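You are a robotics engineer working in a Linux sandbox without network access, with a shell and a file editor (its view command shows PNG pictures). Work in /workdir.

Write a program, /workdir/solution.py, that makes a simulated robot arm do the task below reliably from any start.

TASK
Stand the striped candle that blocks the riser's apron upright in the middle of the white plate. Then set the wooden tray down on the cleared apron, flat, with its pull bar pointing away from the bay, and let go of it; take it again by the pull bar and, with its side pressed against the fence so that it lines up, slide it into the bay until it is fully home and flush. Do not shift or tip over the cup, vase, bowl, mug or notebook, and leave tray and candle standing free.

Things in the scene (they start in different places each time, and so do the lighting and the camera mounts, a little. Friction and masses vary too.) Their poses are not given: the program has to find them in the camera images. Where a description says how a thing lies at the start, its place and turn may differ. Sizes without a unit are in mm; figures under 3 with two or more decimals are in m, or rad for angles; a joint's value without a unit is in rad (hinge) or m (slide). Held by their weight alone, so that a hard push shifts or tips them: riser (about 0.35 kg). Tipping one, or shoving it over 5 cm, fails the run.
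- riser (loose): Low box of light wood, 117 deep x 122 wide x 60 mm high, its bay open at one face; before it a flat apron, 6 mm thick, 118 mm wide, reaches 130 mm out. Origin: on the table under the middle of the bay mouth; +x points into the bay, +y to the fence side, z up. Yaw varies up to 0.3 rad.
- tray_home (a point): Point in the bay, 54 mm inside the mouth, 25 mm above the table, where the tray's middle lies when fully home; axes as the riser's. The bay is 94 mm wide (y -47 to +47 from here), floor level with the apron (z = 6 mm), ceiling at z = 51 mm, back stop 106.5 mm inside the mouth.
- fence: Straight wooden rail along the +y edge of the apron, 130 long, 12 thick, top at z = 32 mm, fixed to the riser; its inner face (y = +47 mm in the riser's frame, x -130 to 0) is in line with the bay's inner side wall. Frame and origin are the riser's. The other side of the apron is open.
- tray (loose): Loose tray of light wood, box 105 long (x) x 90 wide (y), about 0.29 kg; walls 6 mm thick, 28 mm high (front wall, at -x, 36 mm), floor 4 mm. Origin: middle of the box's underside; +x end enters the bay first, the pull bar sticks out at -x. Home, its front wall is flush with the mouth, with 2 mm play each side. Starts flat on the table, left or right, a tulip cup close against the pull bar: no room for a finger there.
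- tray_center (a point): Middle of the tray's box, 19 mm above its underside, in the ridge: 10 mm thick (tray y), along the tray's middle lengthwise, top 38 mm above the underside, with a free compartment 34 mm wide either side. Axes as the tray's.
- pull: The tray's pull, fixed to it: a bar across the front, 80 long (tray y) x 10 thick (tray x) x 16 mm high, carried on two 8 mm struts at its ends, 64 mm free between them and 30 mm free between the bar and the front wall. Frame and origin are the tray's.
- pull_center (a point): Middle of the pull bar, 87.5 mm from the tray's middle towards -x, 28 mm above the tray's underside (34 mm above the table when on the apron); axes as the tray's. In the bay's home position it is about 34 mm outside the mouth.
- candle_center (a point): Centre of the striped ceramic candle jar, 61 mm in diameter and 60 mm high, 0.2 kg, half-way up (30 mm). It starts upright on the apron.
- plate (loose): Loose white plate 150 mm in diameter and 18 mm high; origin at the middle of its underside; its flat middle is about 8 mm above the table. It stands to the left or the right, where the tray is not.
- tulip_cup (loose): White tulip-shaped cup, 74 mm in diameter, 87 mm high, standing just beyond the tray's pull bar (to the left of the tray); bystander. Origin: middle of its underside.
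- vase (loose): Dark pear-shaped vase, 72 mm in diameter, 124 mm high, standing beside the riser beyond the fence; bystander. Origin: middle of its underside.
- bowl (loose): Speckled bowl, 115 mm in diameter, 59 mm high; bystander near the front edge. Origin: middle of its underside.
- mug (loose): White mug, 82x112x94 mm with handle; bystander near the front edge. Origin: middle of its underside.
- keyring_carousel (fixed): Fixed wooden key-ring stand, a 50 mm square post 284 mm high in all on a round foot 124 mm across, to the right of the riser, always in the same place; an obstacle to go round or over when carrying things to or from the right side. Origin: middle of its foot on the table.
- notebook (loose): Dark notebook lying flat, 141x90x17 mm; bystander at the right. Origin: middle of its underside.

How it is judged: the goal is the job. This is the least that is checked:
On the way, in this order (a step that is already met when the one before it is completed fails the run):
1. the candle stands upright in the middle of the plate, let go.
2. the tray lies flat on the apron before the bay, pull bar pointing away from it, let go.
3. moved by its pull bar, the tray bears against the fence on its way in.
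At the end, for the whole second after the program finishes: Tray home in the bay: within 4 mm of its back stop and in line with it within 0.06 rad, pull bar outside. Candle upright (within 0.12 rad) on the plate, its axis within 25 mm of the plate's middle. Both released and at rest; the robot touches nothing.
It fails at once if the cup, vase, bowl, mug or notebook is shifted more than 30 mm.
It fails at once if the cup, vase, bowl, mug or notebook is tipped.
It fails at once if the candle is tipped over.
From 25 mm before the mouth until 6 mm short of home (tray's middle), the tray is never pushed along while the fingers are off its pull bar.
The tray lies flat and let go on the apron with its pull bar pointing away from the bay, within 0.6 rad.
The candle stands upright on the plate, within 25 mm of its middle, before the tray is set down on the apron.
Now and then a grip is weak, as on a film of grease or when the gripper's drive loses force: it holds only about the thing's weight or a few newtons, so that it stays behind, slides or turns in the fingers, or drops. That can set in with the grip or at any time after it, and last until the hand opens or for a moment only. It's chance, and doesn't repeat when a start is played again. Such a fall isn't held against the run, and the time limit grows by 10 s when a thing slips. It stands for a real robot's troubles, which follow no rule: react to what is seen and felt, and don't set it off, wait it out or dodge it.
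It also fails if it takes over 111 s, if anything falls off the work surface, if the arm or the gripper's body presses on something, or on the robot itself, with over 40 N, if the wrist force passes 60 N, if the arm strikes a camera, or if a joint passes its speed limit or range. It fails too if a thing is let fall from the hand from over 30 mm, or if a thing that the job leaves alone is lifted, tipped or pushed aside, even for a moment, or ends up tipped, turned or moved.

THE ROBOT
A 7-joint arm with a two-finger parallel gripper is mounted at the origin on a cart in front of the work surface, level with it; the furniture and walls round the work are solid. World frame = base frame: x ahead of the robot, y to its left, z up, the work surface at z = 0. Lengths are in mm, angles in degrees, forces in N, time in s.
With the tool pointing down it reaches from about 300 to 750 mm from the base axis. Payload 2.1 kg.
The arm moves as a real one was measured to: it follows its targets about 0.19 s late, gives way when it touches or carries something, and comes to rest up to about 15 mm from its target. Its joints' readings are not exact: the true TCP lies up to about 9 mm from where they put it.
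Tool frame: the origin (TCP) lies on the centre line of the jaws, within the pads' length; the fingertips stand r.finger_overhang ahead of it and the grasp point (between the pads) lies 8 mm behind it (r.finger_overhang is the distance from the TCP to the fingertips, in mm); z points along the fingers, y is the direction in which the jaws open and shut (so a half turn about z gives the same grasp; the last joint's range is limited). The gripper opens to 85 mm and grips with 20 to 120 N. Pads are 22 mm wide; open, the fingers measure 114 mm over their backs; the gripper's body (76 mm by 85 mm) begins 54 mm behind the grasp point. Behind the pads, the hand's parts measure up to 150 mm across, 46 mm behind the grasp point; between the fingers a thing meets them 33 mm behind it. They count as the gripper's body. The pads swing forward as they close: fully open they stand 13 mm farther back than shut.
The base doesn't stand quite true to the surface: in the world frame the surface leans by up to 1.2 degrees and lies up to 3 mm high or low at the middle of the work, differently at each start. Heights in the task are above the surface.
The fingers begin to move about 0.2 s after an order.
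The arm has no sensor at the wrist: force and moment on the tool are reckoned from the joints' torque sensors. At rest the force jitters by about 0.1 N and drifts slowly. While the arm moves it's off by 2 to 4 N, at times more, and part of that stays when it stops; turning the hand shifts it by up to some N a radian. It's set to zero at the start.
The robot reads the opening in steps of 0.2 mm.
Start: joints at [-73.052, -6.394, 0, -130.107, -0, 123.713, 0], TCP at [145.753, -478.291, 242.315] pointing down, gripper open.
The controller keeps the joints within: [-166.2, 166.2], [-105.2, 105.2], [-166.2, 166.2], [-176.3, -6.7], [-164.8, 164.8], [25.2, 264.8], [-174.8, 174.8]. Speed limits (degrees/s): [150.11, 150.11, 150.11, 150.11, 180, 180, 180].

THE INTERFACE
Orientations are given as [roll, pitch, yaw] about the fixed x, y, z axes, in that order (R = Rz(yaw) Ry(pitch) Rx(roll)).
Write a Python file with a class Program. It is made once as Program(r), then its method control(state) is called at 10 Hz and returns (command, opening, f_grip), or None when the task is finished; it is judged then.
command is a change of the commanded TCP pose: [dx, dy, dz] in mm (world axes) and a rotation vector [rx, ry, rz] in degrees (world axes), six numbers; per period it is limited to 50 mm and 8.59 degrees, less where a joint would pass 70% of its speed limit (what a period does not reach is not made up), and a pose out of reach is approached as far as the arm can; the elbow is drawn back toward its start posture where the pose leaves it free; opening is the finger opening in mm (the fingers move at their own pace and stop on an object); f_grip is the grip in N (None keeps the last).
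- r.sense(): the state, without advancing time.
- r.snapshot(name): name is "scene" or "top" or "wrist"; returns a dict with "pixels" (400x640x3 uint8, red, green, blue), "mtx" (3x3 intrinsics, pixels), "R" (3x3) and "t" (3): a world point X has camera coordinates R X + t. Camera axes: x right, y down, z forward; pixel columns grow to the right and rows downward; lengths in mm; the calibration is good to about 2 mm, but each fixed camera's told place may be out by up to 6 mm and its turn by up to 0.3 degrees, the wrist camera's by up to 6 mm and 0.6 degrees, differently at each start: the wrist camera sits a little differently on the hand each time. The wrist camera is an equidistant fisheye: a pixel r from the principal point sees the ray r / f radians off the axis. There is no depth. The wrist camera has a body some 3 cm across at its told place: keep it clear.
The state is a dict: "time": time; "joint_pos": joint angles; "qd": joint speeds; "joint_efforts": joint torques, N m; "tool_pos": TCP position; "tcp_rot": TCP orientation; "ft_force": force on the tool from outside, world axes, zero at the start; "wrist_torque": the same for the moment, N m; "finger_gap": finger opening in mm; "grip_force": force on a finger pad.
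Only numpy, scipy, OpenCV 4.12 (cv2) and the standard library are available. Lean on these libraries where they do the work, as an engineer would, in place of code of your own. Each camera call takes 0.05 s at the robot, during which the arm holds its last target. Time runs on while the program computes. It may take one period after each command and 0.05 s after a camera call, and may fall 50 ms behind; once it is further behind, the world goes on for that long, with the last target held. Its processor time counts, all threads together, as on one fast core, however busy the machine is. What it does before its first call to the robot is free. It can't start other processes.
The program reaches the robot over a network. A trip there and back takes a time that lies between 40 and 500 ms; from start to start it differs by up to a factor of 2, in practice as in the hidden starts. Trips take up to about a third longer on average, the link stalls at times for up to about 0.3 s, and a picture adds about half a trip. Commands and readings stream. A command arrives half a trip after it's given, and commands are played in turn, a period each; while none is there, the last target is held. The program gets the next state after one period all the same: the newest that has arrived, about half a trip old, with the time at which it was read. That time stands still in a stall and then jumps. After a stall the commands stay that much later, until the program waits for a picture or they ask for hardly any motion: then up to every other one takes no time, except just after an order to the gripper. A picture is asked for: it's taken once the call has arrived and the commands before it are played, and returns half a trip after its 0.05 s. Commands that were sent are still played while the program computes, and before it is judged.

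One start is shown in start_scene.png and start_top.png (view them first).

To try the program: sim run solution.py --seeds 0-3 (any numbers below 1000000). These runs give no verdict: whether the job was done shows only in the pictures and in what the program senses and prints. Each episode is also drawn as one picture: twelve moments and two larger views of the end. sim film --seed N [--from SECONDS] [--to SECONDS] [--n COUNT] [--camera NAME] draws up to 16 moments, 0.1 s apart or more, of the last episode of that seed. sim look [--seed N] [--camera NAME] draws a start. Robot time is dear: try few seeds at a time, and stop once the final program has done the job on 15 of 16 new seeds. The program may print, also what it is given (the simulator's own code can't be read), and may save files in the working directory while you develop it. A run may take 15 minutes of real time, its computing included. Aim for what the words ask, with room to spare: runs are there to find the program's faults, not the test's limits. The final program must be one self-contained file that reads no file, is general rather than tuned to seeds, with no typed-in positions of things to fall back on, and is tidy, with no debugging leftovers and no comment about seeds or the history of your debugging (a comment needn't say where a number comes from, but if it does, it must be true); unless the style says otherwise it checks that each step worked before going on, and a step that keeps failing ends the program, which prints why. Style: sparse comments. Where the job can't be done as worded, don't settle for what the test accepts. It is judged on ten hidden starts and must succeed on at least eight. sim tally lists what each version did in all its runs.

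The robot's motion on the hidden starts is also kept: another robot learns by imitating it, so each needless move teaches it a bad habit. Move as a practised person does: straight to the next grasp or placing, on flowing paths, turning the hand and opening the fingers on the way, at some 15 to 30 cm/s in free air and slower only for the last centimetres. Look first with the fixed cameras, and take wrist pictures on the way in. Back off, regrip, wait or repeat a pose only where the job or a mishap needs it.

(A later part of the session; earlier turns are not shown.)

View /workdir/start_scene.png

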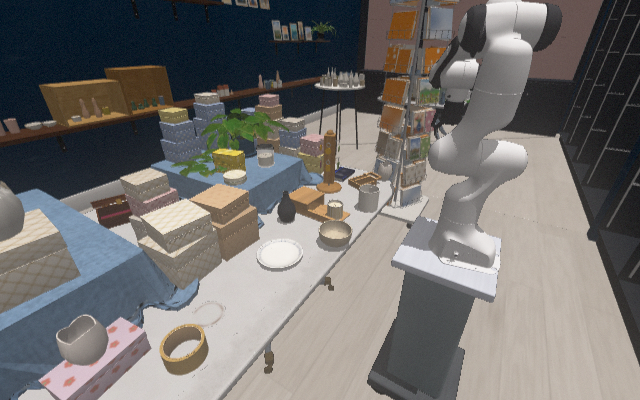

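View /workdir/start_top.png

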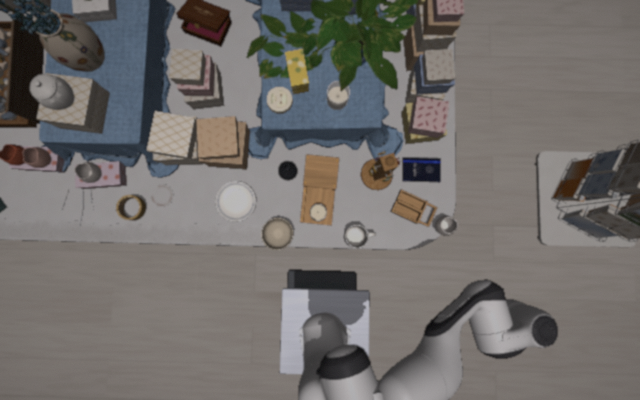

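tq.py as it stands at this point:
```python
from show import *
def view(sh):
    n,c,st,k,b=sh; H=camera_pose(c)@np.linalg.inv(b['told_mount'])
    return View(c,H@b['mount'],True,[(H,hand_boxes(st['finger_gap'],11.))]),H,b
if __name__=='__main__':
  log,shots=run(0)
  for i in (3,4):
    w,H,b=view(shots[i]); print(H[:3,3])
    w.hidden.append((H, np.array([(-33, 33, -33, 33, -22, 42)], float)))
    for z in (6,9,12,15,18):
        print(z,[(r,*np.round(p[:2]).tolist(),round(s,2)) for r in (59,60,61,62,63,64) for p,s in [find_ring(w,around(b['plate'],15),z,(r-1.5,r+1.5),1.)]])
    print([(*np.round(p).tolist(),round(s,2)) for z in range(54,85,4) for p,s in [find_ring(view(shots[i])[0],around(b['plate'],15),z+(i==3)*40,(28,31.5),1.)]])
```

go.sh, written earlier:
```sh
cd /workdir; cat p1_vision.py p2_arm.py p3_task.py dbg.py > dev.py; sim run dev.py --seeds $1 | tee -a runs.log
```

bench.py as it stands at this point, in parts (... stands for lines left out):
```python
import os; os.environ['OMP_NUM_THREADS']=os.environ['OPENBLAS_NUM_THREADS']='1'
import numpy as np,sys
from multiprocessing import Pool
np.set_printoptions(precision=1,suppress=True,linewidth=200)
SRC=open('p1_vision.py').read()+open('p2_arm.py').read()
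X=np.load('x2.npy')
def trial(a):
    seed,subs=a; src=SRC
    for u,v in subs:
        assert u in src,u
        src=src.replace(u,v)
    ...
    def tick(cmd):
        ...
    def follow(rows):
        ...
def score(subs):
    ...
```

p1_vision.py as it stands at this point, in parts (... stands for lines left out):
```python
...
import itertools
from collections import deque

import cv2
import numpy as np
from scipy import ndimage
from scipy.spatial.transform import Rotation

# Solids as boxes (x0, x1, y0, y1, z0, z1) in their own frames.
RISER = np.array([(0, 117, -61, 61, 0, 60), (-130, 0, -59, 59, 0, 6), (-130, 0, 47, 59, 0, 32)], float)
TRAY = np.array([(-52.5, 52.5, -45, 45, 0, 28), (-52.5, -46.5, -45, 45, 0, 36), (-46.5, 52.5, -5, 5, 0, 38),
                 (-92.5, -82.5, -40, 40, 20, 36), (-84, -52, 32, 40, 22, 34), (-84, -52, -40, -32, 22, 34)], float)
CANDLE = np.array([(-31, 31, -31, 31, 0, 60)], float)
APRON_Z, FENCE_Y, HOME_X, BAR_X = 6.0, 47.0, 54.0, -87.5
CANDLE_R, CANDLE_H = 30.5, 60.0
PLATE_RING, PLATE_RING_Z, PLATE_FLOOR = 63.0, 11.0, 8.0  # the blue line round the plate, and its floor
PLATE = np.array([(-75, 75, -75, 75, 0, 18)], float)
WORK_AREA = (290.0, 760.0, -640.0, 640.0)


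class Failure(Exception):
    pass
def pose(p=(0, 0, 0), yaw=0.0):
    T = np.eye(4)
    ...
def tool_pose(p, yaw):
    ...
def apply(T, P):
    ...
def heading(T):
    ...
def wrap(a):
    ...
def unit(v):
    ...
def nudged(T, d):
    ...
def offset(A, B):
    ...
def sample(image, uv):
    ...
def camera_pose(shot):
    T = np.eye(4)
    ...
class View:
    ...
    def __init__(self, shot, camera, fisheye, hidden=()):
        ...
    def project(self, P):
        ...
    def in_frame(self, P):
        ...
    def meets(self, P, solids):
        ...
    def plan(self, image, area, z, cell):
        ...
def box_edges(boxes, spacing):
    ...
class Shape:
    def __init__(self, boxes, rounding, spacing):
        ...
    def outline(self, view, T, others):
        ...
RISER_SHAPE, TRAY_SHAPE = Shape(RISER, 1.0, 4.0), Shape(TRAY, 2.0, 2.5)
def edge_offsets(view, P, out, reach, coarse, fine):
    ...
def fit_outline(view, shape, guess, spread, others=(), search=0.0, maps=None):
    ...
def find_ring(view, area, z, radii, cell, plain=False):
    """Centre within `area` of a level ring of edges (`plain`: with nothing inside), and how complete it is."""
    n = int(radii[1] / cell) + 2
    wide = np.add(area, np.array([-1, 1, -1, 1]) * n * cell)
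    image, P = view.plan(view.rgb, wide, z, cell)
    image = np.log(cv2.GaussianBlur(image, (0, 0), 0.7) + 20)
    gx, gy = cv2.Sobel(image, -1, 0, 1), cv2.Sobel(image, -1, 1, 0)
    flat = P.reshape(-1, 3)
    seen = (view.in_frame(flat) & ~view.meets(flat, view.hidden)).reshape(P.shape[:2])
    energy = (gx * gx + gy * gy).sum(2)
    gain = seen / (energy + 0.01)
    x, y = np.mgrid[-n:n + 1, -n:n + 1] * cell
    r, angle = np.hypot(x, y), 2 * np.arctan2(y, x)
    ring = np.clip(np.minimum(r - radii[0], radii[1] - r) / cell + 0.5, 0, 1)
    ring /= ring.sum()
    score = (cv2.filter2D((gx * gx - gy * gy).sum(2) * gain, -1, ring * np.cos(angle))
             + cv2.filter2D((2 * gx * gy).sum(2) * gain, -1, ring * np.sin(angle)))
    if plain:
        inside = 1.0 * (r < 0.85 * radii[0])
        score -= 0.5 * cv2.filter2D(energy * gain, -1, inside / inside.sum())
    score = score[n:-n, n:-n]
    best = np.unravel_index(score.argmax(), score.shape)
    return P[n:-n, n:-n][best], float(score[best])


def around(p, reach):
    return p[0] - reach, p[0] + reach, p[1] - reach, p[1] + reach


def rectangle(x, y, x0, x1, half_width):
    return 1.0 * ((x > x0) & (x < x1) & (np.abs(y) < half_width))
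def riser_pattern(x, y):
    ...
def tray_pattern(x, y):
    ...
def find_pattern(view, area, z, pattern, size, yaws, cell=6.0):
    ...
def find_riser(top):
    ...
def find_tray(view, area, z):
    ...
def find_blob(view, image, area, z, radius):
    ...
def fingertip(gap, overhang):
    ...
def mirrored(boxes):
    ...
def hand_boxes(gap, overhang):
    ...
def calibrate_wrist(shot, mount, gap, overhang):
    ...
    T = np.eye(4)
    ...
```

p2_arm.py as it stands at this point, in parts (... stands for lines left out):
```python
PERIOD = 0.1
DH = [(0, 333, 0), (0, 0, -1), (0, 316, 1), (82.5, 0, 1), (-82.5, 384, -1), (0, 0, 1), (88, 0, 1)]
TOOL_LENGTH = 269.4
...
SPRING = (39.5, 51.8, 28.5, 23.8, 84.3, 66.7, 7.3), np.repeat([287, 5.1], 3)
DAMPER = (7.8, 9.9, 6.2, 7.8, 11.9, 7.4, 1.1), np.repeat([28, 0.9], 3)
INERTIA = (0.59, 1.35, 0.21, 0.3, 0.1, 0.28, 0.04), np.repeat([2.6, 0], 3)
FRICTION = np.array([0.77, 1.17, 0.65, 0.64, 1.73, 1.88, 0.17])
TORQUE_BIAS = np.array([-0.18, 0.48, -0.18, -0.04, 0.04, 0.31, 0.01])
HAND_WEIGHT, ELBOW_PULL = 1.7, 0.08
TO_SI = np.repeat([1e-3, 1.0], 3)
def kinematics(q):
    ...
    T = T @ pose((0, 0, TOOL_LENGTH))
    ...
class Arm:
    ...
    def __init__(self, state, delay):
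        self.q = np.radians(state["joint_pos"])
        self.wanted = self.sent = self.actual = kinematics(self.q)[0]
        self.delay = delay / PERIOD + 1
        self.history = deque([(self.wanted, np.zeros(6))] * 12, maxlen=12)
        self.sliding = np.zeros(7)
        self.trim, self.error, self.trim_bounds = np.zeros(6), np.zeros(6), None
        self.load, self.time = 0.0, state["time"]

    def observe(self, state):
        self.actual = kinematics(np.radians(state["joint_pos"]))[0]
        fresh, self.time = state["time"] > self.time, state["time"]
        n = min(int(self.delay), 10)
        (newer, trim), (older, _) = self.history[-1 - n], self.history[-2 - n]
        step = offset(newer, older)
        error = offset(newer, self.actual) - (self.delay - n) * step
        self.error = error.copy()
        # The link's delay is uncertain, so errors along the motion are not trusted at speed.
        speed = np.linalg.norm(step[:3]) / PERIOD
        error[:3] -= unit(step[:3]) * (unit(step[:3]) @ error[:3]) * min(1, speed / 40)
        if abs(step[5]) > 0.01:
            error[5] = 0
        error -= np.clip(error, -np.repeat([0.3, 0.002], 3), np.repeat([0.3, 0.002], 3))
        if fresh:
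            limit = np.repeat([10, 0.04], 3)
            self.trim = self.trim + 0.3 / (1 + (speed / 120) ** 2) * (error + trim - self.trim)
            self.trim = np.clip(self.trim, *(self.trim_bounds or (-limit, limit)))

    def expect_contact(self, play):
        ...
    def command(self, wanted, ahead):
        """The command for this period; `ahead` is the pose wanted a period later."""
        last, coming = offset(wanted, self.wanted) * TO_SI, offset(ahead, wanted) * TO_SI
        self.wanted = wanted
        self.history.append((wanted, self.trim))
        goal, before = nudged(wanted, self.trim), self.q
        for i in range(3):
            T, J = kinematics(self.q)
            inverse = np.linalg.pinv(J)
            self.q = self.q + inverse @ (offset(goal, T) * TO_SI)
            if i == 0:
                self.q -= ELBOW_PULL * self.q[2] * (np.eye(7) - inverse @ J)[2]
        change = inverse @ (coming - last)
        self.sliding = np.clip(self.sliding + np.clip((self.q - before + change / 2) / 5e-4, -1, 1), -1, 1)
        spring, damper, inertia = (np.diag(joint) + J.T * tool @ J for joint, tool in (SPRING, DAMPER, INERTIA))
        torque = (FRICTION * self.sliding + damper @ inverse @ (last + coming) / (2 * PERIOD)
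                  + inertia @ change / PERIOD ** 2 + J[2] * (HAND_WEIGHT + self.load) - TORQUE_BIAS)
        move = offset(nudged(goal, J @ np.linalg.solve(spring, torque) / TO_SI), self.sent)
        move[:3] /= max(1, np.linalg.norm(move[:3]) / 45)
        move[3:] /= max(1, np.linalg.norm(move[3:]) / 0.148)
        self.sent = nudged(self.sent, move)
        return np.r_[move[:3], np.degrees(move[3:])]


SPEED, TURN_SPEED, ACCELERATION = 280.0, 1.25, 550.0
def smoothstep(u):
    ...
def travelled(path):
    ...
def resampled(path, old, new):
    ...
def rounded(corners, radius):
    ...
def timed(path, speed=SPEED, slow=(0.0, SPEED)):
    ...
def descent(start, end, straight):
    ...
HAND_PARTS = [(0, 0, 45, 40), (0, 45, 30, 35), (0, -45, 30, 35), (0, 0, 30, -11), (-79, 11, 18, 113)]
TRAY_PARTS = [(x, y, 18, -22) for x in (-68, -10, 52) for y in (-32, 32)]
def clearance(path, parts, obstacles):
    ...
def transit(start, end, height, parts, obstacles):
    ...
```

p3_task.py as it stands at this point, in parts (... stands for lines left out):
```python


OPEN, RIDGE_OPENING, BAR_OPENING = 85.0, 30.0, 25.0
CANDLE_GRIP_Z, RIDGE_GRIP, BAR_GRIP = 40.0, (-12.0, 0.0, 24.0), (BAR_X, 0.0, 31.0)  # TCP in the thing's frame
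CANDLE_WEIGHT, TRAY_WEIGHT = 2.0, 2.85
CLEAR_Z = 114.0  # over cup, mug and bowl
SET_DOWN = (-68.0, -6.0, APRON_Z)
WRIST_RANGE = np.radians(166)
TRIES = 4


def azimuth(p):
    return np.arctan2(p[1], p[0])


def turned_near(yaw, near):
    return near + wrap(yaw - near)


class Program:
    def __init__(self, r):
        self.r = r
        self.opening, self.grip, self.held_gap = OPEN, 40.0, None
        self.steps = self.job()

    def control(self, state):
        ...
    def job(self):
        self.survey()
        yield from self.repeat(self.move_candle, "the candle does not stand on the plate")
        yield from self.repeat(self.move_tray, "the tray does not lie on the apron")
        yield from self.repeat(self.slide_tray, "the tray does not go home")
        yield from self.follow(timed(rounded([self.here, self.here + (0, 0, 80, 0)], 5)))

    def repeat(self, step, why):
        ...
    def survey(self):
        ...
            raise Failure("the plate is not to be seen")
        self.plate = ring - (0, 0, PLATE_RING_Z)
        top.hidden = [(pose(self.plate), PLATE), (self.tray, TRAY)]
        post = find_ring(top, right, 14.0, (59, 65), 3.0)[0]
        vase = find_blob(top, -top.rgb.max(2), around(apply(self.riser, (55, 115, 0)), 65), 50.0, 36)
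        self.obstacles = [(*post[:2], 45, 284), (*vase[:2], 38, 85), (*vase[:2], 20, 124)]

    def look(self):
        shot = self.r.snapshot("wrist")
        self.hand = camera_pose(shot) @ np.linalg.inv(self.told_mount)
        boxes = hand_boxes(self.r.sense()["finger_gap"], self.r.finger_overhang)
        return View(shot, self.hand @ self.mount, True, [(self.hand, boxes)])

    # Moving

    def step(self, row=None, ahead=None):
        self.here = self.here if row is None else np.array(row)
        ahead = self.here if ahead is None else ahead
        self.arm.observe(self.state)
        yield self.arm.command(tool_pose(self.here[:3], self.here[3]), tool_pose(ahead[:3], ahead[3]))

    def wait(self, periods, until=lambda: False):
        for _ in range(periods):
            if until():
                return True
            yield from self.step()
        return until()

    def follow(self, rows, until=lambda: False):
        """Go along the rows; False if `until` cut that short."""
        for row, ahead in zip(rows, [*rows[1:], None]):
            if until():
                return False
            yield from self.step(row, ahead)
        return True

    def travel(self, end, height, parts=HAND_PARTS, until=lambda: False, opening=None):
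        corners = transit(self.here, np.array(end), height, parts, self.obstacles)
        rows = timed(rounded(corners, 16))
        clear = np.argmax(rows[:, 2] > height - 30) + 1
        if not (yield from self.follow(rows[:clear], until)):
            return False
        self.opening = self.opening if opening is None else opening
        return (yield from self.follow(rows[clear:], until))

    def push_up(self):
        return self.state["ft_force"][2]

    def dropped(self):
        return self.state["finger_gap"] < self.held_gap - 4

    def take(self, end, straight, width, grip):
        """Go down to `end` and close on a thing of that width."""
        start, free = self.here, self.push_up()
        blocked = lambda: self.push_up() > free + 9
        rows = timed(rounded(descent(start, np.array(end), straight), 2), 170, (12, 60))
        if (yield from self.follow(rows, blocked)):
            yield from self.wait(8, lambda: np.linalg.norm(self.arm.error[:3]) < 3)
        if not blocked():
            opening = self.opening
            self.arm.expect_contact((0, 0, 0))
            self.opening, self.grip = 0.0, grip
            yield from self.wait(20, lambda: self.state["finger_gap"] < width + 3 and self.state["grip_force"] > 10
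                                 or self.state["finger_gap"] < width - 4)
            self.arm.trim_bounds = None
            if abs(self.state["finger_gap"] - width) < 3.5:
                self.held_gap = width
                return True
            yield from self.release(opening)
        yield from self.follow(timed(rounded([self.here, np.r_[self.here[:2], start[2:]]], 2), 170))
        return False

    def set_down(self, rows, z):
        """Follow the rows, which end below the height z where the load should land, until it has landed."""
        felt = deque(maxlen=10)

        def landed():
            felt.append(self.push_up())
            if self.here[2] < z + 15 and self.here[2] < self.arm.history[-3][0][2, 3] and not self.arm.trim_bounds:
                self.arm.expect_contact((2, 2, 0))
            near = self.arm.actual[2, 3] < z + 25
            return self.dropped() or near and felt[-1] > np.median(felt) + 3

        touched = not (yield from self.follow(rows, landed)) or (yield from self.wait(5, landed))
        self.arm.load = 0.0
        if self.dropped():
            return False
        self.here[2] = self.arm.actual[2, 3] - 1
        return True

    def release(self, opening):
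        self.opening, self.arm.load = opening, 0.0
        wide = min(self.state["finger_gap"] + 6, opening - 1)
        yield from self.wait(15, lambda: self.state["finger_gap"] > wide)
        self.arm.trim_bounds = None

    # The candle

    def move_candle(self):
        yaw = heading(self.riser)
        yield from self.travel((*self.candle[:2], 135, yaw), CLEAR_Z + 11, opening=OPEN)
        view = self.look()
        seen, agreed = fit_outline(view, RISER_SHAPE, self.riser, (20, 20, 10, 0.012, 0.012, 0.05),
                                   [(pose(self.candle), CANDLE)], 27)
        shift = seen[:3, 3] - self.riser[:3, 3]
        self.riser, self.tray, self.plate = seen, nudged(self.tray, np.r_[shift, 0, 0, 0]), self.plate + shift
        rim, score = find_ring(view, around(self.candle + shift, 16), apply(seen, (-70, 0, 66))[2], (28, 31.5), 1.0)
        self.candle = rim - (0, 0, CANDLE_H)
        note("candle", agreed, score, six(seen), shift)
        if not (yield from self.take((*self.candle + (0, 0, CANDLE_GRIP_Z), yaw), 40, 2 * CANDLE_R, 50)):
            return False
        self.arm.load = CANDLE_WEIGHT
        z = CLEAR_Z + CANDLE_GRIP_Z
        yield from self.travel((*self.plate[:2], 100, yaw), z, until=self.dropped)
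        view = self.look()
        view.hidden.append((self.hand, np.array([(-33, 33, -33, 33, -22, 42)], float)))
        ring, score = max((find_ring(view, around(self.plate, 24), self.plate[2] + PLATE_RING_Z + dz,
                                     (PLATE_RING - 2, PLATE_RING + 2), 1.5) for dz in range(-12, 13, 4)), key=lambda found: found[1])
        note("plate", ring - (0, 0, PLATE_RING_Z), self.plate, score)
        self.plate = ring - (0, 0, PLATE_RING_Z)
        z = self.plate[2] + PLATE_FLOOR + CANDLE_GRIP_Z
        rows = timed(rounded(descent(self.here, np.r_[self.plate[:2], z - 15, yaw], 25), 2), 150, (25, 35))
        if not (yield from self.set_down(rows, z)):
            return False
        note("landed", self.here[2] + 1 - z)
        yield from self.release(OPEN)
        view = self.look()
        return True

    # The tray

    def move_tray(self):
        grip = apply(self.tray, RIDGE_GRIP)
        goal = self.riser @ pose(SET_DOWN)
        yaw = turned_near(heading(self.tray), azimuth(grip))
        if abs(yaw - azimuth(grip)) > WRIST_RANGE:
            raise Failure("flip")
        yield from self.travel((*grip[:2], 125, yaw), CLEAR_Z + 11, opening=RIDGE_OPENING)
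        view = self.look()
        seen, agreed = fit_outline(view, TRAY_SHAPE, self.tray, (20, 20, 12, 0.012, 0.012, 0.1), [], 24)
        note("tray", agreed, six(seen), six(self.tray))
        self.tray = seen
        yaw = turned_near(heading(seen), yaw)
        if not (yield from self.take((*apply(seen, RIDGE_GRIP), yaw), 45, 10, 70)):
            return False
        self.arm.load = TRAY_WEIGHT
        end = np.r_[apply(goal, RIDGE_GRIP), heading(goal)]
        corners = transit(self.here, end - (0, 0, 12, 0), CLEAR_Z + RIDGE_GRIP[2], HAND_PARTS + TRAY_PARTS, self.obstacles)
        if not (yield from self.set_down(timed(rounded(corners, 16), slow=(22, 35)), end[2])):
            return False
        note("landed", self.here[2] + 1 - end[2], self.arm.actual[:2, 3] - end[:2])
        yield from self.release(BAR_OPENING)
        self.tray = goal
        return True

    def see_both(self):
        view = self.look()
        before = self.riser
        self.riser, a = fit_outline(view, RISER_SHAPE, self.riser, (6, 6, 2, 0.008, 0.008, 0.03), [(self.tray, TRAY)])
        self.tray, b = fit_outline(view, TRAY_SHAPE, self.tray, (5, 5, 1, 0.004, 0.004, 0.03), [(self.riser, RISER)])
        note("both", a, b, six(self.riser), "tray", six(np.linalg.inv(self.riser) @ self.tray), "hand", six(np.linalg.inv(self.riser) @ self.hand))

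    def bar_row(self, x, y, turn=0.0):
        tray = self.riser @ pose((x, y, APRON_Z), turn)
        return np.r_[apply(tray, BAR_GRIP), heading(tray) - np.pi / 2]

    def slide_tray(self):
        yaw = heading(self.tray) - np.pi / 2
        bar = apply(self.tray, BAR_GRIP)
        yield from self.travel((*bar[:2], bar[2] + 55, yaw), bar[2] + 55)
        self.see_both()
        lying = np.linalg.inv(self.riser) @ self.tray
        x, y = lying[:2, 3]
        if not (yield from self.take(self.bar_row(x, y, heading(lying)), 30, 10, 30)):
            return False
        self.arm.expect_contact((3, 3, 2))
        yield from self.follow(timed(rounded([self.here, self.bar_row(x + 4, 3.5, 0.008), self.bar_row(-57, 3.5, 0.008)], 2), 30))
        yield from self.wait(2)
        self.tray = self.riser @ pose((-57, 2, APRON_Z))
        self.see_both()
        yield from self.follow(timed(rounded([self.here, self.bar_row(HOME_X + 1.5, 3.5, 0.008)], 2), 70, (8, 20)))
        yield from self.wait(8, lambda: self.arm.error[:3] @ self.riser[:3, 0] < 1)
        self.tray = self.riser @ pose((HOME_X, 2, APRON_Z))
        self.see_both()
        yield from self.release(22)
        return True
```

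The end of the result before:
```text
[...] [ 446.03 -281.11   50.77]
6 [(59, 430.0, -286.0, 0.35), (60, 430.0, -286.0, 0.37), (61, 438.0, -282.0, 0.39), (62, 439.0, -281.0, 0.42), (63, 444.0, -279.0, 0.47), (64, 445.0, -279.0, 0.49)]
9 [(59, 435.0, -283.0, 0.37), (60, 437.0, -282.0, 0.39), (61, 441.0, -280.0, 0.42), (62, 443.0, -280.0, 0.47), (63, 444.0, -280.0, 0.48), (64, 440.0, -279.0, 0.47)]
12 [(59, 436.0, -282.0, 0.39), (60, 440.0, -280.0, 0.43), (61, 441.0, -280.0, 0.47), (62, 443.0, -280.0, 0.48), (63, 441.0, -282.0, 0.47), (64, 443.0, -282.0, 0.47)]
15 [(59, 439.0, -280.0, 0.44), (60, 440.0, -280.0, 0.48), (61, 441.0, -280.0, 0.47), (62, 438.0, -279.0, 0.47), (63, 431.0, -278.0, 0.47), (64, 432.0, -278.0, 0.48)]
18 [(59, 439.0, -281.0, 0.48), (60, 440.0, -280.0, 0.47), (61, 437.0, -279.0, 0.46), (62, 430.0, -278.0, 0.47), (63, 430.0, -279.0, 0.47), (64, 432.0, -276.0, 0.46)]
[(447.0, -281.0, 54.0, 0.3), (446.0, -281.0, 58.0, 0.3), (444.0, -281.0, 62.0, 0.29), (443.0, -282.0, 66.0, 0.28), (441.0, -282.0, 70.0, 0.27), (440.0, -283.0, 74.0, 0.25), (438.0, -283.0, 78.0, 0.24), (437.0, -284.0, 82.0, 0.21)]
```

```bash
cd /workdir; cat > tq2.py <<'E'
from tq import *
def find_plate(view, near, reach, heights, r0):
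    blue = np.log(view.rgb[..., 2] + 10) - 1.5 * np.log(view.rgb[..., 0] + 10)
    line = np.clip(cv2.GaussianBlur(blue, (0, 0), 0.7) - cv2.GaussianBlur(blue, (0, 0), 2.5), -0.06, 0.06)
    angle = np.linspace(0, 2 * np.pi, 72, endpoint=False)
    ring = near + np.c_[r0 * np.cos(angle), r0 * np.sin(angle), 0 * angle+11]
    ring = ring[view.in_frame(ring) & ~view.meets(ring, view.hidden)]
    best=np.zeros(3)
    for step,n,m in ((2.,int(reach/2),heights),(.7,3,2)):
        shifts = best+np.mgrid[-n:n+1,-n:n+1,-m:m+1].reshape(3,-1).T*step*(1,1,2)
        sc=sample(line,view.project(ring+shifts[:,None])).mean(1)/.06
        best=shifts[sc.argmax()]
    return near+best,sc.max(),len(ring),line
log,shots=run(0); ims=[]
for i in (2,3,4):
    w,H,b=view(shots[i]); w.hidden.append((H, np.array([(-33, 33, -33, 33, -22, 42)], float)))
    for r0 in (61,62,63,64):
        t=time.time();o=find_plate(w,np.array([446,-281,0.]),24,3,r0); print(i,r0,o[:3],time.time()-t)
    ims.append(np.clip(o[3]*2000+128,0,255).astype('u1'))
cv2.imwrite('o0.png',np.hstack(ims))
E
python3 tq2.py
```

View /workdir/o0.png

```text
2 61 (array([ 446.6, -268.9,   14.8]), np.float32(0.8189289), 72) 0.14409112930297852
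2 62 (array([ 447.3, -270.9,   13.4]), np.float32(0.93114805), 72) 0.07082033157348633
2 63 (array([ 447.3, -275.6,    9.4]), np.float32(0.94085205), 72) 0.03654026985168457
2 64 (array([ 447.3, -279.1,    6.6]), np.float32(0.9451297), 72) 0.03597378730773926
3 61 (array([ 438.7, -281.7,    9.2]), np.float32(0.9797497), 38) 0.024530649185180664
3 62 (array([ 440. , -281.7,    6.6]), np.float32(0.9811569), 38) 0.024719715118408203
3 63 (array([ 441.3, -281. ,    2.6]), np.float32(0.9743169), 38) 0.024996042251586914
3 64 (array([ 442.7, -281. ,    0. ]), np.float32(0.9911605), 38) 0.02509307861328125
4 61 (array([ 438.7, -280.3,    8. ]), np.float32(0.97719747), 40) 0.022951126098632812
4 62 (array([ 440. , -280.3,    5.2]), np.float32(0.9767185), 40) 0.019121170043945312
4 63 (array([ 441.3, -279.7,    2.8]), np.float32(0.97357434), 40) 0.019199848175048828
4 64 (array([ 442.7, -279.7,    0. ]), np.float32(0.9898971), 40) 0.019786357879638672
```

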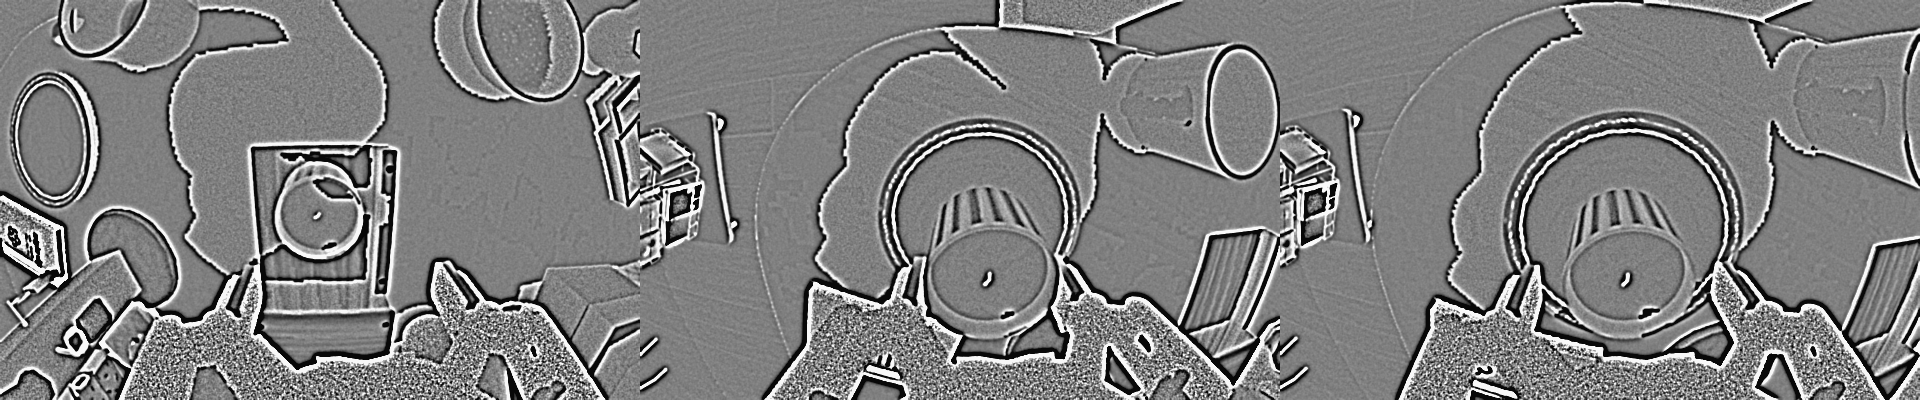

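```bash
cd /workdir; python3 - <<'E'
s=open('p1_vision.py').read()
s=s.replace("(0, 117, -61, 61, 0, 60)","(0, 117, -59.3, 59.3, 0, 60)").replace("63.0, 11.0, 8.0","64.0, 11.0, 8.0")
s=s.replace('''    score = score[n:-n, n:-n]
''','''    if view.fisheye:
        score /= np.maximum(cv2.filter2D(1.0 * seen, -1, ring), 0.6)
    score = score[n:-n, n:-n]
''')
s=s.replace('''def around(''','''def find_plate(view, near):
    """The plate's origin from its blue line in a close view, and how clearly that line shows."""
    blue = np.log(view.rgb[..., 2] + 10) - 1.5 * np.log(view.rgb[..., 0] + 10)
    line = np.clip((cv2.GaussianBlur(blue, (0, 0), 0.7) - cv2.GaussianBlur(blue, (0, 0), 2.5)) / 0.06, -1, 1)
    angle = np.linspace(0, 2 * np.pi, 60, endpoint=False)
    ring = np.c_[PLATE_RING * np.cos(angle), PLATE_RING * np.sin(angle), np.full(60, PLATE_RING_Z)]
    ring = ring[view.in_frame(near + ring) & ~view.meets(near + ring, view.hidden)]
    if len(ring) < 15:
        return near, 0.0
    for step, n, m in (2.0, 13, 3), (0.7, 3, 2):
        places = near + np.mgrid[-n:n + 1, -n:n + 1, -m:m + 1].reshape(3, -1).T * step * np.array([1, 1, 2])
        score = sample(line, view.project(ring + places[:, None])).mean(1)
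        near = places[score.argmax()]
    return near, float(score.max())


def find_candle(view, near, reach):
    """The middle of an upright candle's underside, from its rim, and how clearly the rim shows."""
    rim, score = find_ring(view, around(near, reach), near[2] + CANDLE_H, (CANDLE_R - 2.5, CANDLE_R + 1),
                           1.0 if reach < 40 else 1.5)
    return rim - (0, 0, CANDLE_H), score


def around(''')
open('p1_vision.py','w').write(s)
s=open('p2_arm.py').read()
s=s.replace("0.3 / (1 + (speed / 120) ** 2)","0.22 / (1 + (speed / 50) ** 2)").replace("5e-4","1e-3").replace("(FRICTION * self","(0.85 * FRICTION * self")
s=s.replace("        self.history = deque([(self.wanted, np.zeros(6))] * 12, maxlen=12)\n","")
s=s.replace('''        self.load, self.time = 0.0, state["time"]
''','''        self.load = 0.0
        self.rest_at(self.wanted, state["time"])

    def rest_at(self, wanted, time):
        """Start afresh from standstill; readings up to `time` are not trimmed on."""
        self.wanted, self.time = wanted, time
        self.history = deque([(wanted, self.trim)] * 12, maxlen=12)
''')
s=s.replace('''fresh, self.time = state["time"] > self.time, state["time"]''','''fresh, self.time = state["time"] > self.time, max(state["time"], self.time)''')
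open('p2_arm.py','w').write(s)
s=open('p3_task.py').read()
s=s[:s.index("    def look(self):")]
s=s.replace("WRIST_RANGE = np.radians(166)","PRESS, PRESS_TURN = 2.0, 0.008  # how far the tray is steered past the fence and the back stop\nWRIST_RANGE = np.radians(168)")
s=s.replace('''def turned_near(yaw, near):
    return near + wrap(yaw - near)
''','''def reachable_yaw(yaw, p):
    """The yaw, or the nearest to it that the last joint reaches with the hand at p."""
    return azimuth(p) + np.clip(wrap(yaw - azimuth(p)), -WRIST_RANGE, WRIST_RANGE)


def never():
    return False
''').replace("/ 1.5)","/ 1.5 + 0.0)".replace(" + 0.0",""))
s=s.replace('''        yield from self.follow(timed(rounded([self.here, self.here + (0, 0, 80, 0)], 5)))
''','''        yield from self.rise(self.here[2] + 70)
''')
s=s.replace("        self.steps = self.job()","        self.surveyed_closely = self.lost = False\n        self.steps = self.job()")
s+='''    def look(self):
        shot = self.r.snapshot("wrist")
        self.state = self.r.sense()
        self.arm.rest_at(self.arm.wanted, self.state["time"] + 0.1)
        self.hand = camera_pose(shot) @ np.linalg.inv(self.told_mount)
        boxes = hand_boxes(self.state["finger_gap"], self.r.finger_overhang)
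        return View(shot, self.hand @ self.mount, True, [(self.hand, boxes)])

    def survey_closely(self, view):
        """Refine the riser, and take over its correction for all that the top camera saw."""
        seen, agreed = fit_outline(view, RISER_SHAPE, self.riser, (20, 20, 10, 0.01, 0.01, 0.05),
                                   [(pose(self.candle), CANDLE)], 30)
        note("riser", agreed, six(seen), seen[:3, 3] - self.riser[:3, 3])
        if agreed < 0.5:
            raise Failure("the wrist camera does not find the riser")
        shift = seen[:3, 3] - self.riser[:3, 3]
        self.riser, self.tray = seen, pose(shift) @ self.tray
        self.plate, self.candle = self.plate + shift, self.candle + shift
        self.obstacles = [(x + shift[0], y + shift[1], r, top) for x, y, r, top in self.obstacles]
        self.surveyed_closely = True

    def in_riser(self, T):
        return np.linalg.inv(self.riser) @ T

    def floor_under(self, p):
        x, y, _ = self.in_riser(pose(p))[:3, 3]
        if np.hypot(*(p - self.plate)[:2]) < 55:
            return self.plate[2] + PLATE_FLOOR
        return self.riser[2, 3] + APRON_Z * rectangle(x, y, -135, 0, 62)

    # Moving

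    def step(self, row=None, ahead=None):
        self.here = self.here if row is None else np.array(row)
        ahead = self.here if ahead is None else ahead
        self.arm.observe(self.state)
        yield self.arm.command(tool_pose(self.here[:3], self.here[3]), tool_pose(ahead[:3], ahead[3]))

    def wait(self, periods, until=never):
        for _ in range(periods):
            if until():
                return True
            yield from self.step()
        return until()

    def follow(self, rows, until=never):
        """Go along the rows; False if `until` cut that short, after braking along the same way."""
        for i, (row, ahead) in enumerate(zip(rows, [*rows[1:], None])):
            if until():
                if np.linalg.norm(row[:3] - self.here[:3]) > 6:
                    yield from self.follow(resampled(rows, np.arange(len(rows)), i - 1 + np.array([0.8, 1.4, 1.8, 2])))
                return False
            yield from self.step(row, ahead)
        return True

    def rise(self, z):
        yield from self.follow(timed(rounded([self.here, np.r_[self.here[:2], z, self.here[3]]], 2), 200))

    def travel(self, end, height, opening=None, until=never):
        """Go up to `height` and over to `end`; the fingers change their opening once they are clear."""
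        rows = timed(rounded(transit(self.here, np.array(end), height, HAND_PARTS, self.obstacles), 20))

        def on_the_way():
            if opening is not None and self.here[2] > height - 15:
                self.opening = opening
            return until()

        return (yield from self.follow(rows, on_the_way))

    def push_up(self):
        return self.state["ft_force"][2]

    def dropped(self):
        """Whether the fingers have closed on nothing; until then, keeps track of where the load is."""
        if self.state["finger_gap"] < self.held_gap - 3:
            self.lost = True
        elif self.state["finger_gap"] > self.held_gap - 1:
            self.last_held = self.arm.actual
        return self.lost

    def take(self, end, straight, width, grip):
        """Go down to `end` and close on a thing of that width; on failure, open and go back up."""
        start, free = self.here, self.push_up()

        def blocked():
            return self.push_up() > free + 9

        rows = timed(rounded(descent(start, np.array(end), straight), 2), 160, (15, 50))
        if (yield from self.follow(rows, blocked)):
            yield from self.wait(8, lambda: np.hypot(*self.arm.error[:2]) < 3.5)
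        note("take", self.arm.error[:3], self.push_up() - free)
        if not blocked():
            opening = self.opening
            self.arm.expect_contact((1, 1, 1))
            self.opening, self.grip = 0.0, grip
            yield from self.wait(20, lambda: self.state["finger_gap"] < width + 2 and self.state["grip_force"] > 10
                                 or self.state["finger_gap"] < width - 5)
            self.arm.trim_bounds = None
            note("closed", self.state["finger_gap"], self.state["grip_force"], self.arm.error[:3])
            if abs(self.state["finger_gap"] - width) < 4:
                self.held_gap, self.last_held, self.lost = min(self.state["finger_gap"], width - 1), self.arm.actual, False
                return True
            yield from self.release(opening)
        yield from self.rise(start[2])
        return False

    def set_down(self, rows, z):
        """Follow the rows, which end below the height z where the load should land, until it has landed."""
        felt, top = deque(maxlen=8), np.argmax(rows[:, 2] > rows[:, 2].max() - 1)

        def landed():
            felt.append(self.push_up())
            near = self.arm.actual[2, 3] < z + 30 and np.hypot(*(self.arm.actual[:2, 3] - rows[-1, :2])) < 15
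            if near and not self.arm.trim_bounds:
                self.arm.expect_contact((2, 2, 0))
            return self.dropped() or near and felt[-1] > np.median(felt) + 3

        if (yield from self.follow(rows, landed)):
            yield from self.wait(6, landed)
        note("landed", self.lost, self.arm.actual[:3, 3] - np.r_[rows[-1, :2], z], np.array(felt))
        self.arm.load, self.arm.trim_bounds = 0.0, None
        if self.lost:
            return False
        self.here[2] = self.arm.actual[2, 3] - 1
        self.arm.rest_at(tool_pose(self.here[:3], self.here[3]), self.state["time"] + 0.6)
        self.arm.sliding = np.zeros(7)
        return True

    def release(self, opening):
        self.opening, self.arm.load = opening, 0.0
        yield from self.wait(3)
        self.arm.trim_bounds = None

    def look_for_lost(self, opening):
        """Open and look down on where the load was last held."""
        yield from self.release(opening)
        p = self.last_held[:3, 3]
        note("lost at", p)
        yield from self.travel((*p[:2], max(170, self.here[2]), self.here[3]), 150)
        return self.look()

    # The candle

    def move_candle(self):
        if self.lost:
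            view = yield from self.look_for_lost(OPEN)
            self.candle, score = find_candle(view, np.r_[self.last_held[:2, 3], self.riser[2, 3] + 3], 130)
            self.candle[2], self.lost = self.floor_under(self.candle), False
            note("refound", self.candle, score)
            if score < 0.4:
                raise Failure("the candle slipped out and is not to be seen standing upright")
        yaw = heading(self.riser)
        yield from self.travel((*self.candle[:2], 135, yaw), CLEAR_Z + 11, OPEN)
        view = self.look()
        if not self.surveyed_closely:
            self.survey_closely(view)
        candle, score = find_candle(view, self.candle, 18)
        note("candle", score, candle - self.candle)
        if score < 0.35:
            self.lost, self.last_held = True, pose(self.candle)
            return False
        self.candle = candle
        if not (yield from self.take((*candle + (0, 0, CANDLE_GRIP_Z), yaw), 35, 2 * CANDLE_R, 50)):
            return False

        self.arm.load = CANDLE_WEIGHT
        height = CLEAR_Z + CANDLE_GRIP_Z
        if not (yield from self.travel((*self.plate[:2], height, yaw), height, until=self.dropped)):
            return False
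        view = self.look()
        view.hidden.append((self.hand @ tool_pose((0, 0, CANDLE_GRIP_Z), 0), CANDLE))
        plate, score = find_plate(view, self.plate)
        note("plate", score, plate - self.plate)
        if score > 0.4:
            self.plate = plate
        z = self.plate[2] + PLATE_FLOOR + CANDLE_GRIP_Z
        rows = timed(rounded(descent(self.here, np.r_[self.plate[:2], z - 16, yaw], 40), 2), 180, (27, 35))
        if not (yield from self.set_down(rows, z)):
            return False
        yield from self.release(OPEN)

        view = self.look()
        self.candle, score = find_candle(view, self.plate + (0, 0, PLATE_FLOOR), 25)
        note("stands", score, self.candle - self.plate, self.state["finger_gap"], find_plate(view, self.plate)[0] - self.plate)
        return score > 0.35 and np.hypot(*(self.candle - self.plate)[:2]) < 14

    # The tray

    def refind_tray(self, view):
        """Locate the tray anywhere near where it was last held."""
        p = self.last_held[:3, 3]
        guesses = [pose((*p[:2], self.floor_under(p)), heading(self.last_held)) @ pose((-RIDGE_GRIP[0], 0, 0)),
                   find_tray(view, around(p, 190), self.riser[2, 3])]
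        fits = [fit_outline(view, TRAY_SHAPE, guess, (20, 20, 10, 0.1, 0.1, 0.2), [(self.riser, RISER)], 24)
                for guess in guesses if guess is not None]
        self.tray, agreed = max(fits, key=lambda fit: fit[1])
        note("refound", [(six(f), a) for f, a in fits])
        self.lost = False
        if agreed < 0.5 or self.tray[2, 2] < 0.9:
            raise Failure("the tray slipped out and is not to be seen lying open side up")

    def see_apron(self):
        """Refine riser and tray from the bar's side; True if the tray shows where it is believed to be."""
        view = self.look()
        lying = self.in_riser(self.tray)
        riser, agreed = fit_outline(view, RISER_SHAPE, self.riser, (8, 8, 0.5, 0.004, 0.004, 0.04), [(self.tray, TRAY)], 12)
        if agreed > 0.5:
            self.riser = riser
        guess = self.riser @ pose((*lying[:2, 3], APRON_Z), heading(lying))
        self.tray, shown = fit_outline(view, TRAY_SHAPE, guess, (6, 6, 0.3, 0.002, 0.002, 0.03), [(self.riser, RISER)])
        note("apron", agreed, shown, six(self.riser), "tray", six(self.in_riser(self.tray))[[0, 1, 2, 5]], "hand", six(self.in_riser(self.hand))[[0, 1, 2, 5]])
        return agreed > 0.5 and shown > 0.6

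    def move_tray(self):
        if self.lost:
            self.refind_tray((yield from self.look_for_lost(RIDGE_OPENING)))
        grip = apply(self.tray, RIDGE_GRIP)
        yaw = reachable_yaw(heading(self.tray), grip)
        yield from self.travel((*grip[:2], CLEAR_Z + 11, yaw), CLEAR_Z + 11, RIDGE_OPENING)
        tilt = max(0.01, np.arccos(min(1, self.tray[2, 2])) / 2)
        seen, agreed = fit_outline(self.look(), TRAY_SHAPE, self.tray, (20, 20, 12, tilt, tilt, 0.1), [(self.riser, RISER)], 24)
        note("tray", agreed, six(seen), six(seen) - six(self.tray))
        if agreed < 0.5:
            self.lost, self.last_held = True, pose(grip, yaw)
            return False
        self.tray, grip = seen, apply(seen, RIDGE_GRIP)
        yaw = reachable_yaw(yaw + wrap(heading(seen) - yaw), grip) if abs(yaw - azimuth(grip)) < 2.8 else yaw
        if not (yield from self.take((*grip, yaw), 45, 10, 70)):
            return False

        self.arm.load = TRAY_WEIGHT
        goal = self.riser @ pose(SET_DOWN)
        end = np.r_[apply(goal, RIDGE_GRIP), heading(goal)]
        corners = transit(self.here, end - (0, 0, 12, 0), CLEAR_Z + RIDGE_GRIP[2], HAND_PARTS + TRAY_PARTS, self.obstacles)
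        if not (yield from self.set_down(timed(rounded(corners, 18), slow=(22, 35)), end[2])):
            return False
        self.tray = goal
        yield from self.release(BAR_OPENING)

        yield from self.over_bar()
        if self.see_apron():
            lying = self.in_riser(self.tray)
            if -90 < lying[0, 3] < -55 and -22 < lying[1, 3] < 1 and abs(heading(lying)) < 0.15:
                return True
        self.lost = True
        return False

    def bar_row(self, x, y, turn):
        """Where the hand holds the bar of a tray that lies at (x, y, turn) in the riser's frame."""
        tray = self.riser @ pose((x, y, APRON_Z), turn)
        return np.r_[apply(tray, BAR_GRIP), heading(tray) - np.pi / 2]

    def over_bar(self):
        lying = self.in_riser(self.tray)
        end = self.bar_row(*lying[:2, 3], heading(lying)) + (0, 0, 50, 0)
        yield from self.travel(end, end[2])

    def slide_tray(self):
        lying = self.in_riser(self.tray)
        x, y = lying[:2, 3]
        if not (yield from self.take(self.bar_row(x, y, heading(lying)), 25, 10, 30)):
            self.see_apron()
            return False
        if (yield from self.line_up(x)) and (yield from self.push_home()):
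            yield from self.release(BAR_OPENING - 3)
            return True
        yield from self.release(BAR_OPENING - 3)
        yield from self.over_bar()
        self.opening = BAR_OPENING
        self.see_apron()
        return False

    def line_up(self, x):
        """Bring the tray's side to the fence short of the mouth, and see that it has followed the hand."""
        self.arm.expect_contact((4, 3, 1))
        short = TRAY[0, 0] - 4
        if x > short + 6:
            return True
        y = FENCE_Y - TRAY[0, 3]
        corners = [self.here, self.bar_row(min(x + 4, short), y + PRESS, PRESS_TURN), self.bar_row(short, y + PRESS, PRESS_TURN)]
        yield from self.follow(timed(rounded(corners, 2), 35))
        self.tray = self.riser @ pose((short, y, APRON_Z))
        shown = self.see_apron()
        lying = self.in_riser(self.tray)
        return shown and lying[1, 3] > y - 2.5 and abs(heading(lying)) < 0.04

    def push_home(self):
        y = FENCE_Y - TRAY[0, 3]
        for _ in range(2):
            rows = timed(rounded([self.here, self.bar_row(HOME_X + PRESS, y + PRESS, PRESS_TURN)], 2), 80, (7, 22))
            free = self.state["ft_force"]
            yield from self.follow(rows, lambda: np.linalg.norm(self.state["ft_force"] - free) > 15)
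            yield from self.wait(8, lambda: self.arm.error[:3] @ self.riser[:3, 0] < 1.2)
            self.tray = self.riser @ pose((HOME_X, y, APRON_Z))
            self.see_apron()
            x = self.in_riser(self.hand)[0, 3] - BAR_X
            self.tray = self.riser @ pose((x, y, APRON_Z))
            if x > HOME_X - 1.2:
                return True
            if x < HOME_X - 12:
                break
            self.arm.expect_contact((4, 1, 1))
        return False
'''
open('p3_task.py','w').write(s)
E
bash go.sh 1-4
```

```text
seed 1: ran (29.18 s, 0.12 s of it while the program computed)
  peaks (forces smoothed over 0.04 s; joint_speed as a share of its limit): {'wrist_N': 9.39, 'joint_speed': 0.25}
  printed:
    4.1 riser 1.0 [512.04  99.96  -0.76  -0.05   0.08  15.83] [  9.73 -12.13  -0.76]
    4.1 candle 0.89 [-3.  2.  0.]
    5.4 take [0.27 0.57 0.27] 1.11
    6.1 closed 59.2 54.19 [-0.04  1.11 -0.52]
    9.1 plate 0.98 [7.3 0.7 4. ]
    10.7 landed False [-1.2  -1.33  0.45] [-1.8  -1.97 -3.98 -3.25 -1.86 -1.45 -2.61  6.8 ]
    11.4 stands 0.41 [-25. -23.   8.] 84.87 [-2.7  0.   0. ]
    12.9 candle 0.48 [10. 10.  0.]
    14.2 take [ 2.49 -0.14  2.55] 0.65
    14.9 closed 55.68 52.3 [ 0.74  0.46 -0.93]
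    16.9 candle 0.57 [17.  4.  0.]
    18.2 take [1.   2.44 1.99] 1.28
    18.9 closed 59.2 54.03 [2.11 0.78 0.91]
    20.3 plate 0.99 [ 0.7 -0.7 -1.4]
    21.8 landed False [-2.64 -1.29  2.24] [-3.39 -3.14 -2.82 -2.3  -1.92 -1.98 -1.79  2.61]
    22.6 stands 0.38 [-21. -23.   8.] 85.08 [-4.7 -4.  10.6]
    24.0 candle 0.49 [ 9. 17.  0.]
    25.3 take [1.42 0.37 2.07] 1.27
    26.0 closed 56.3 52.39 [0.49 0.66 0.28]
    Giving up: the candle does not stand on the plate
    key 51161 delay 2.89 mount [-2.23 -4.1   0.53]
seed 2: ran (48.26 s, 0.17 s of it while the program computed)
  peaks (forces smoothed over 0.04 s; joint_speed as a share of its limit): {'wrist_N': 10.0, 'joint_speed': 0.42}
  printed:
    4.4 riser 1.0 [578.63  71.07  -3.28  -0.01  -0.09 -13.83] [ 0.52 -6.66 -3.28]
    4.4 candle 0.92 [5. 4. 0.]
    5.7 take [ 1.08 -0.06 -1.22] -0.34
    6.5 closed 58.99 55.46 [0.21 1.28 0.11]
    9.3 plate 0.99 [4. 8. 8.]
    10.9 landed False [-0.88 -0.03 -2.33] [-2.15 -2.19 -2.33 -1.65 -1.14 -1.6  -2.03 23.02]
    11.7 stands 0.48 [-21.  -2.   8.] 85.08 [-2.7  0.   0. ]
    13.2 candle 0.52 [6. 2. 0.]
    14.4 take [ 2.98 -0.38  0.06] 1.27
    15.1 closed 57.75 52.76 [1.87 0.12 0.02]
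    16.6 plate 0.98 [ 0.7 -0.7  0. ]
    18.1 landed False [-4.17  0.67  4.62] [-2.26 -1.36 -1.65 -2.07 -2.02 -2.39 -1.53 14.48]
    18.9 stands 0.44 [-13.  -6.   8.] 85.08 [-2.7  0.7  0. ]
    20.4 candle 0.53 [11.  4.  0.]
    21.6 take [ 2.28  1.39 -5.1 ] 1.27
    22.4 closed 57.34 53.06 [1.78 0.06 0.04]
    24.0 plate 0.97 [0.  0.7 0. ]
    25.6 landed False [-1.27 -1.98  1.42] [-0.94 -2.08 -3.13 -2.98 -2.66 -2.75 -1.06  3.83]
    26.3 stands 0.42 [-9. -7.  8.] 84.87 [-2.7  0.   0. ]
    30.4 tray 0.94 [ 468.75 -323.41   -7.4     0.09   -0.49  -86.14] [-6.82 -4.23 -4.12  0.09 -0.49  0.03]
    31.8 take [  2.4    0.62 -11.6 ] -0.82
    32.6 closed 8.69 73.4 [ 0.92 -2.1   0.81]
    36.5 landed False [-1.79 -1.81  3.97] [-0.5  -3.2  -3.38 -3.75 -3.71 -3.84 -3.13  0.64]
    39.7 apron 0.81 0.97 [577.31  70.94  -2.96  -0.04  -0.19 -13.86] tray [-65.89  -7.93   5.97  -0.18] hand [-154.12   -6.58   85.68  -90.57]
    40.7 take [0.69 2.18 0.03] 0.53
    41.3 closed 9.31 31.28 [0.75 0.18 0.03]
    42.5 apron 0.9 0.76 [579.5   74.07  -2.91  -0.05  -0.21 -14.47] tray [-59.98   0.47   6.     0.93] hand [-148.27   -0.41   37.23  -88.85]
    45.0 apron 0.91 0.0 [581.35  72.53  -1.82   0.03  -0.34 -14.42] tray [54.  2.  6. -0.] hand [-34.39   1.74  35.72 -89.75]
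    key 61568 delay 3.11 mount [-4.19  1.41 -0.71]
seed 3: ran (36.19 s, 0.71 s of it while the program computed)
  peaks (forces smoothed over 0.04 s; joint_speed as a share of its limit): {'wrist_N': 9.4, 'joint_speed': 0.21}
  printed:
    4.0 riser 1.0 [516.22  66.85  -5.32  -0.01  -0.27   2.92] [ 5.23 -0.2  -5.32]
    4.0 candle 0.82 [4. 1. 0.]
    5.4 take [ 1.04  0.56 -0.82] 0.84
    6.1 closed 59.2 54.2 [ 0.2   1.28 -0.66]
    9.2 plate 0.99 [-4.  -1.3  0. ]
    10.9 landed False [-2.25  0.86 -0.54] [-3.73 -3.9  -4.46 -2.25 -3.11 -3.42 -2.56  5.63]
    11.6 stands 0.4 [-16.  -8.   8.] 84.87 [0.  2.7 0. ]
    13.2 candle 0.76 [15.  6.  0.]
    14.5 take [2.26 0.03 0.37] 1.37
    15.2 closed 59.2 55.14 [ 1.62 -0.44  0.4 ]
    16.9 plate 0.98 [0. 0. 0.]
    18.6 landed False [-2.64 -1.4   0.32] [-3.54 -3.85 -2.98 -2.59 -2.04 -2.12 -0.31  2.74]
    19.2 stands 0.43 [-17. -10.   8.] 84.87 [0.  3.3 0. ]
    20.7 candle 0.77 [17.  5.  0.]
    22.0 take [ 0.47 -2.22  0.34] -0.04
    22.7 closed 59.2 55.16 [ 0.33 -1.2   0.56]
    24.3 plate 0.99 [0. 0. 0.]
    26.0 landed False [-0.86  2.07 -0.05] [-2.47 -3.03 -4.03 -2.86 -1.66 -2.39 -1.75  1.58]
    26.7 stands 0.42 [-16.  -8.   8.] 84.46 [0.  3.3 0. ]
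    28.2 candle 0.75 [16.  6.  0.]
    29.9 take [ 0.22 -3.45  0.99] 1.47
    30.5 closed 59.2 49.07 [ 0.43  3.47 -0.14]
    32.1 plate 0.98 [0. 0. 0.]
    33.6 landed False [-1.86  2.67  3.32] [-1.7  -2.84 -2.29 -3.71 -3.52 -2.76 -3.45 26.42]
    34.2 stands 0.41 [-16.  -7.   8.] 84.87 [0.  3.3 0. ]
    Giving up: the candle does not stand on the plate
    key 51338 delay 2.67 mount [0.53 0.18 2.16]
seed 4: ran (29.67 s, 0.53 s of it while the program computed)
  peaks (forces smoothed over 0.04 s; joint_speed as a share of its limit): {'wrist_N': 9.75, 'joint_speed': 0.19}
  printed:
    3.9 riser 0.97 [561.07 -15.78   1.06  -0.04   0.03   7.05] [ 9.8  -7.29  1.06]
    3.9 candle 0.9 [ 2. -4. -0.]
    5.2 take [ 1.18  1.02 -8.6 ] 0.74
    6.0 closed 59.2 55.02 [ 1.27  1.61 -0.21]
    9.1 plate 0.96 [4.  7.3 2.6]
    10.9 landed False [ 0.13 -0.24 -2.92] [-0.95 -1.09 -1.17 -0.54 -0.52 -1.14 -0.43  4.52]
    11.5 stands 0.36 [-17.   0.   8.] 84.87 [-2.7  0.7  0. ]
    12.9 candle 0.59 [ 7. -4.  0.]
    14.1 take [ 3.34 -0.7   6.17] 1.33
    14.7 closed 57.96 53.08 [1.4  1.05 0.62]
    16.1 plate 0.93 [ 0.  -1.3  0. ]
    17.6 landed False [-3.94  0.53  1.67] [-0.42 -1.41 -1.28 -1.98 -0.83 -0.91 -0.92  3.48]
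    18.3 stands 0.32 [-25. -25.   8.] 84.87 [-2.7  1.3  0. ]
    19.9 candle 0.35 [17. 14.  0.]
    20.2 lost at [431.8  322.22  11.66]
    21.4 refound [456.3  342.22  11.66] 0.79
    22.7 candle 0.68 [12.  7.  0.]
    23.9 take [ 2.71 -0.71  3.72] 0.62
    24.5 closed 58.99 54.46 [ 2.4  -0.57 -0.47]
    25.9 plate 0.93 [0.7 0.  0. ]
    27.3 landed False [ 0.45 -3.14  4.04] [ 0.07 -0.62 -1.18 -1.28 -1.2  -0.47  0.12 16.5 ]
    27.9 stands 0.35 [-13. -14.   8.] 84.66 [-3.3  1.3 -1.2]
    Giving up: the candle does not stand on the plate
    key 53522 delay 3.06 mount [ 0.62  0.15 -5.02]
seed 1 drawn, picture: /workdir/pics/film_26_1.png
seed 2 drawn, picture: /workdir/pics/film_26_2.png
seed 3 drawn, picture: /workdir/pics/film_26_3.png
seed 4 drawn, picture: /workdir/pics/film_26_4.png
4 run
```

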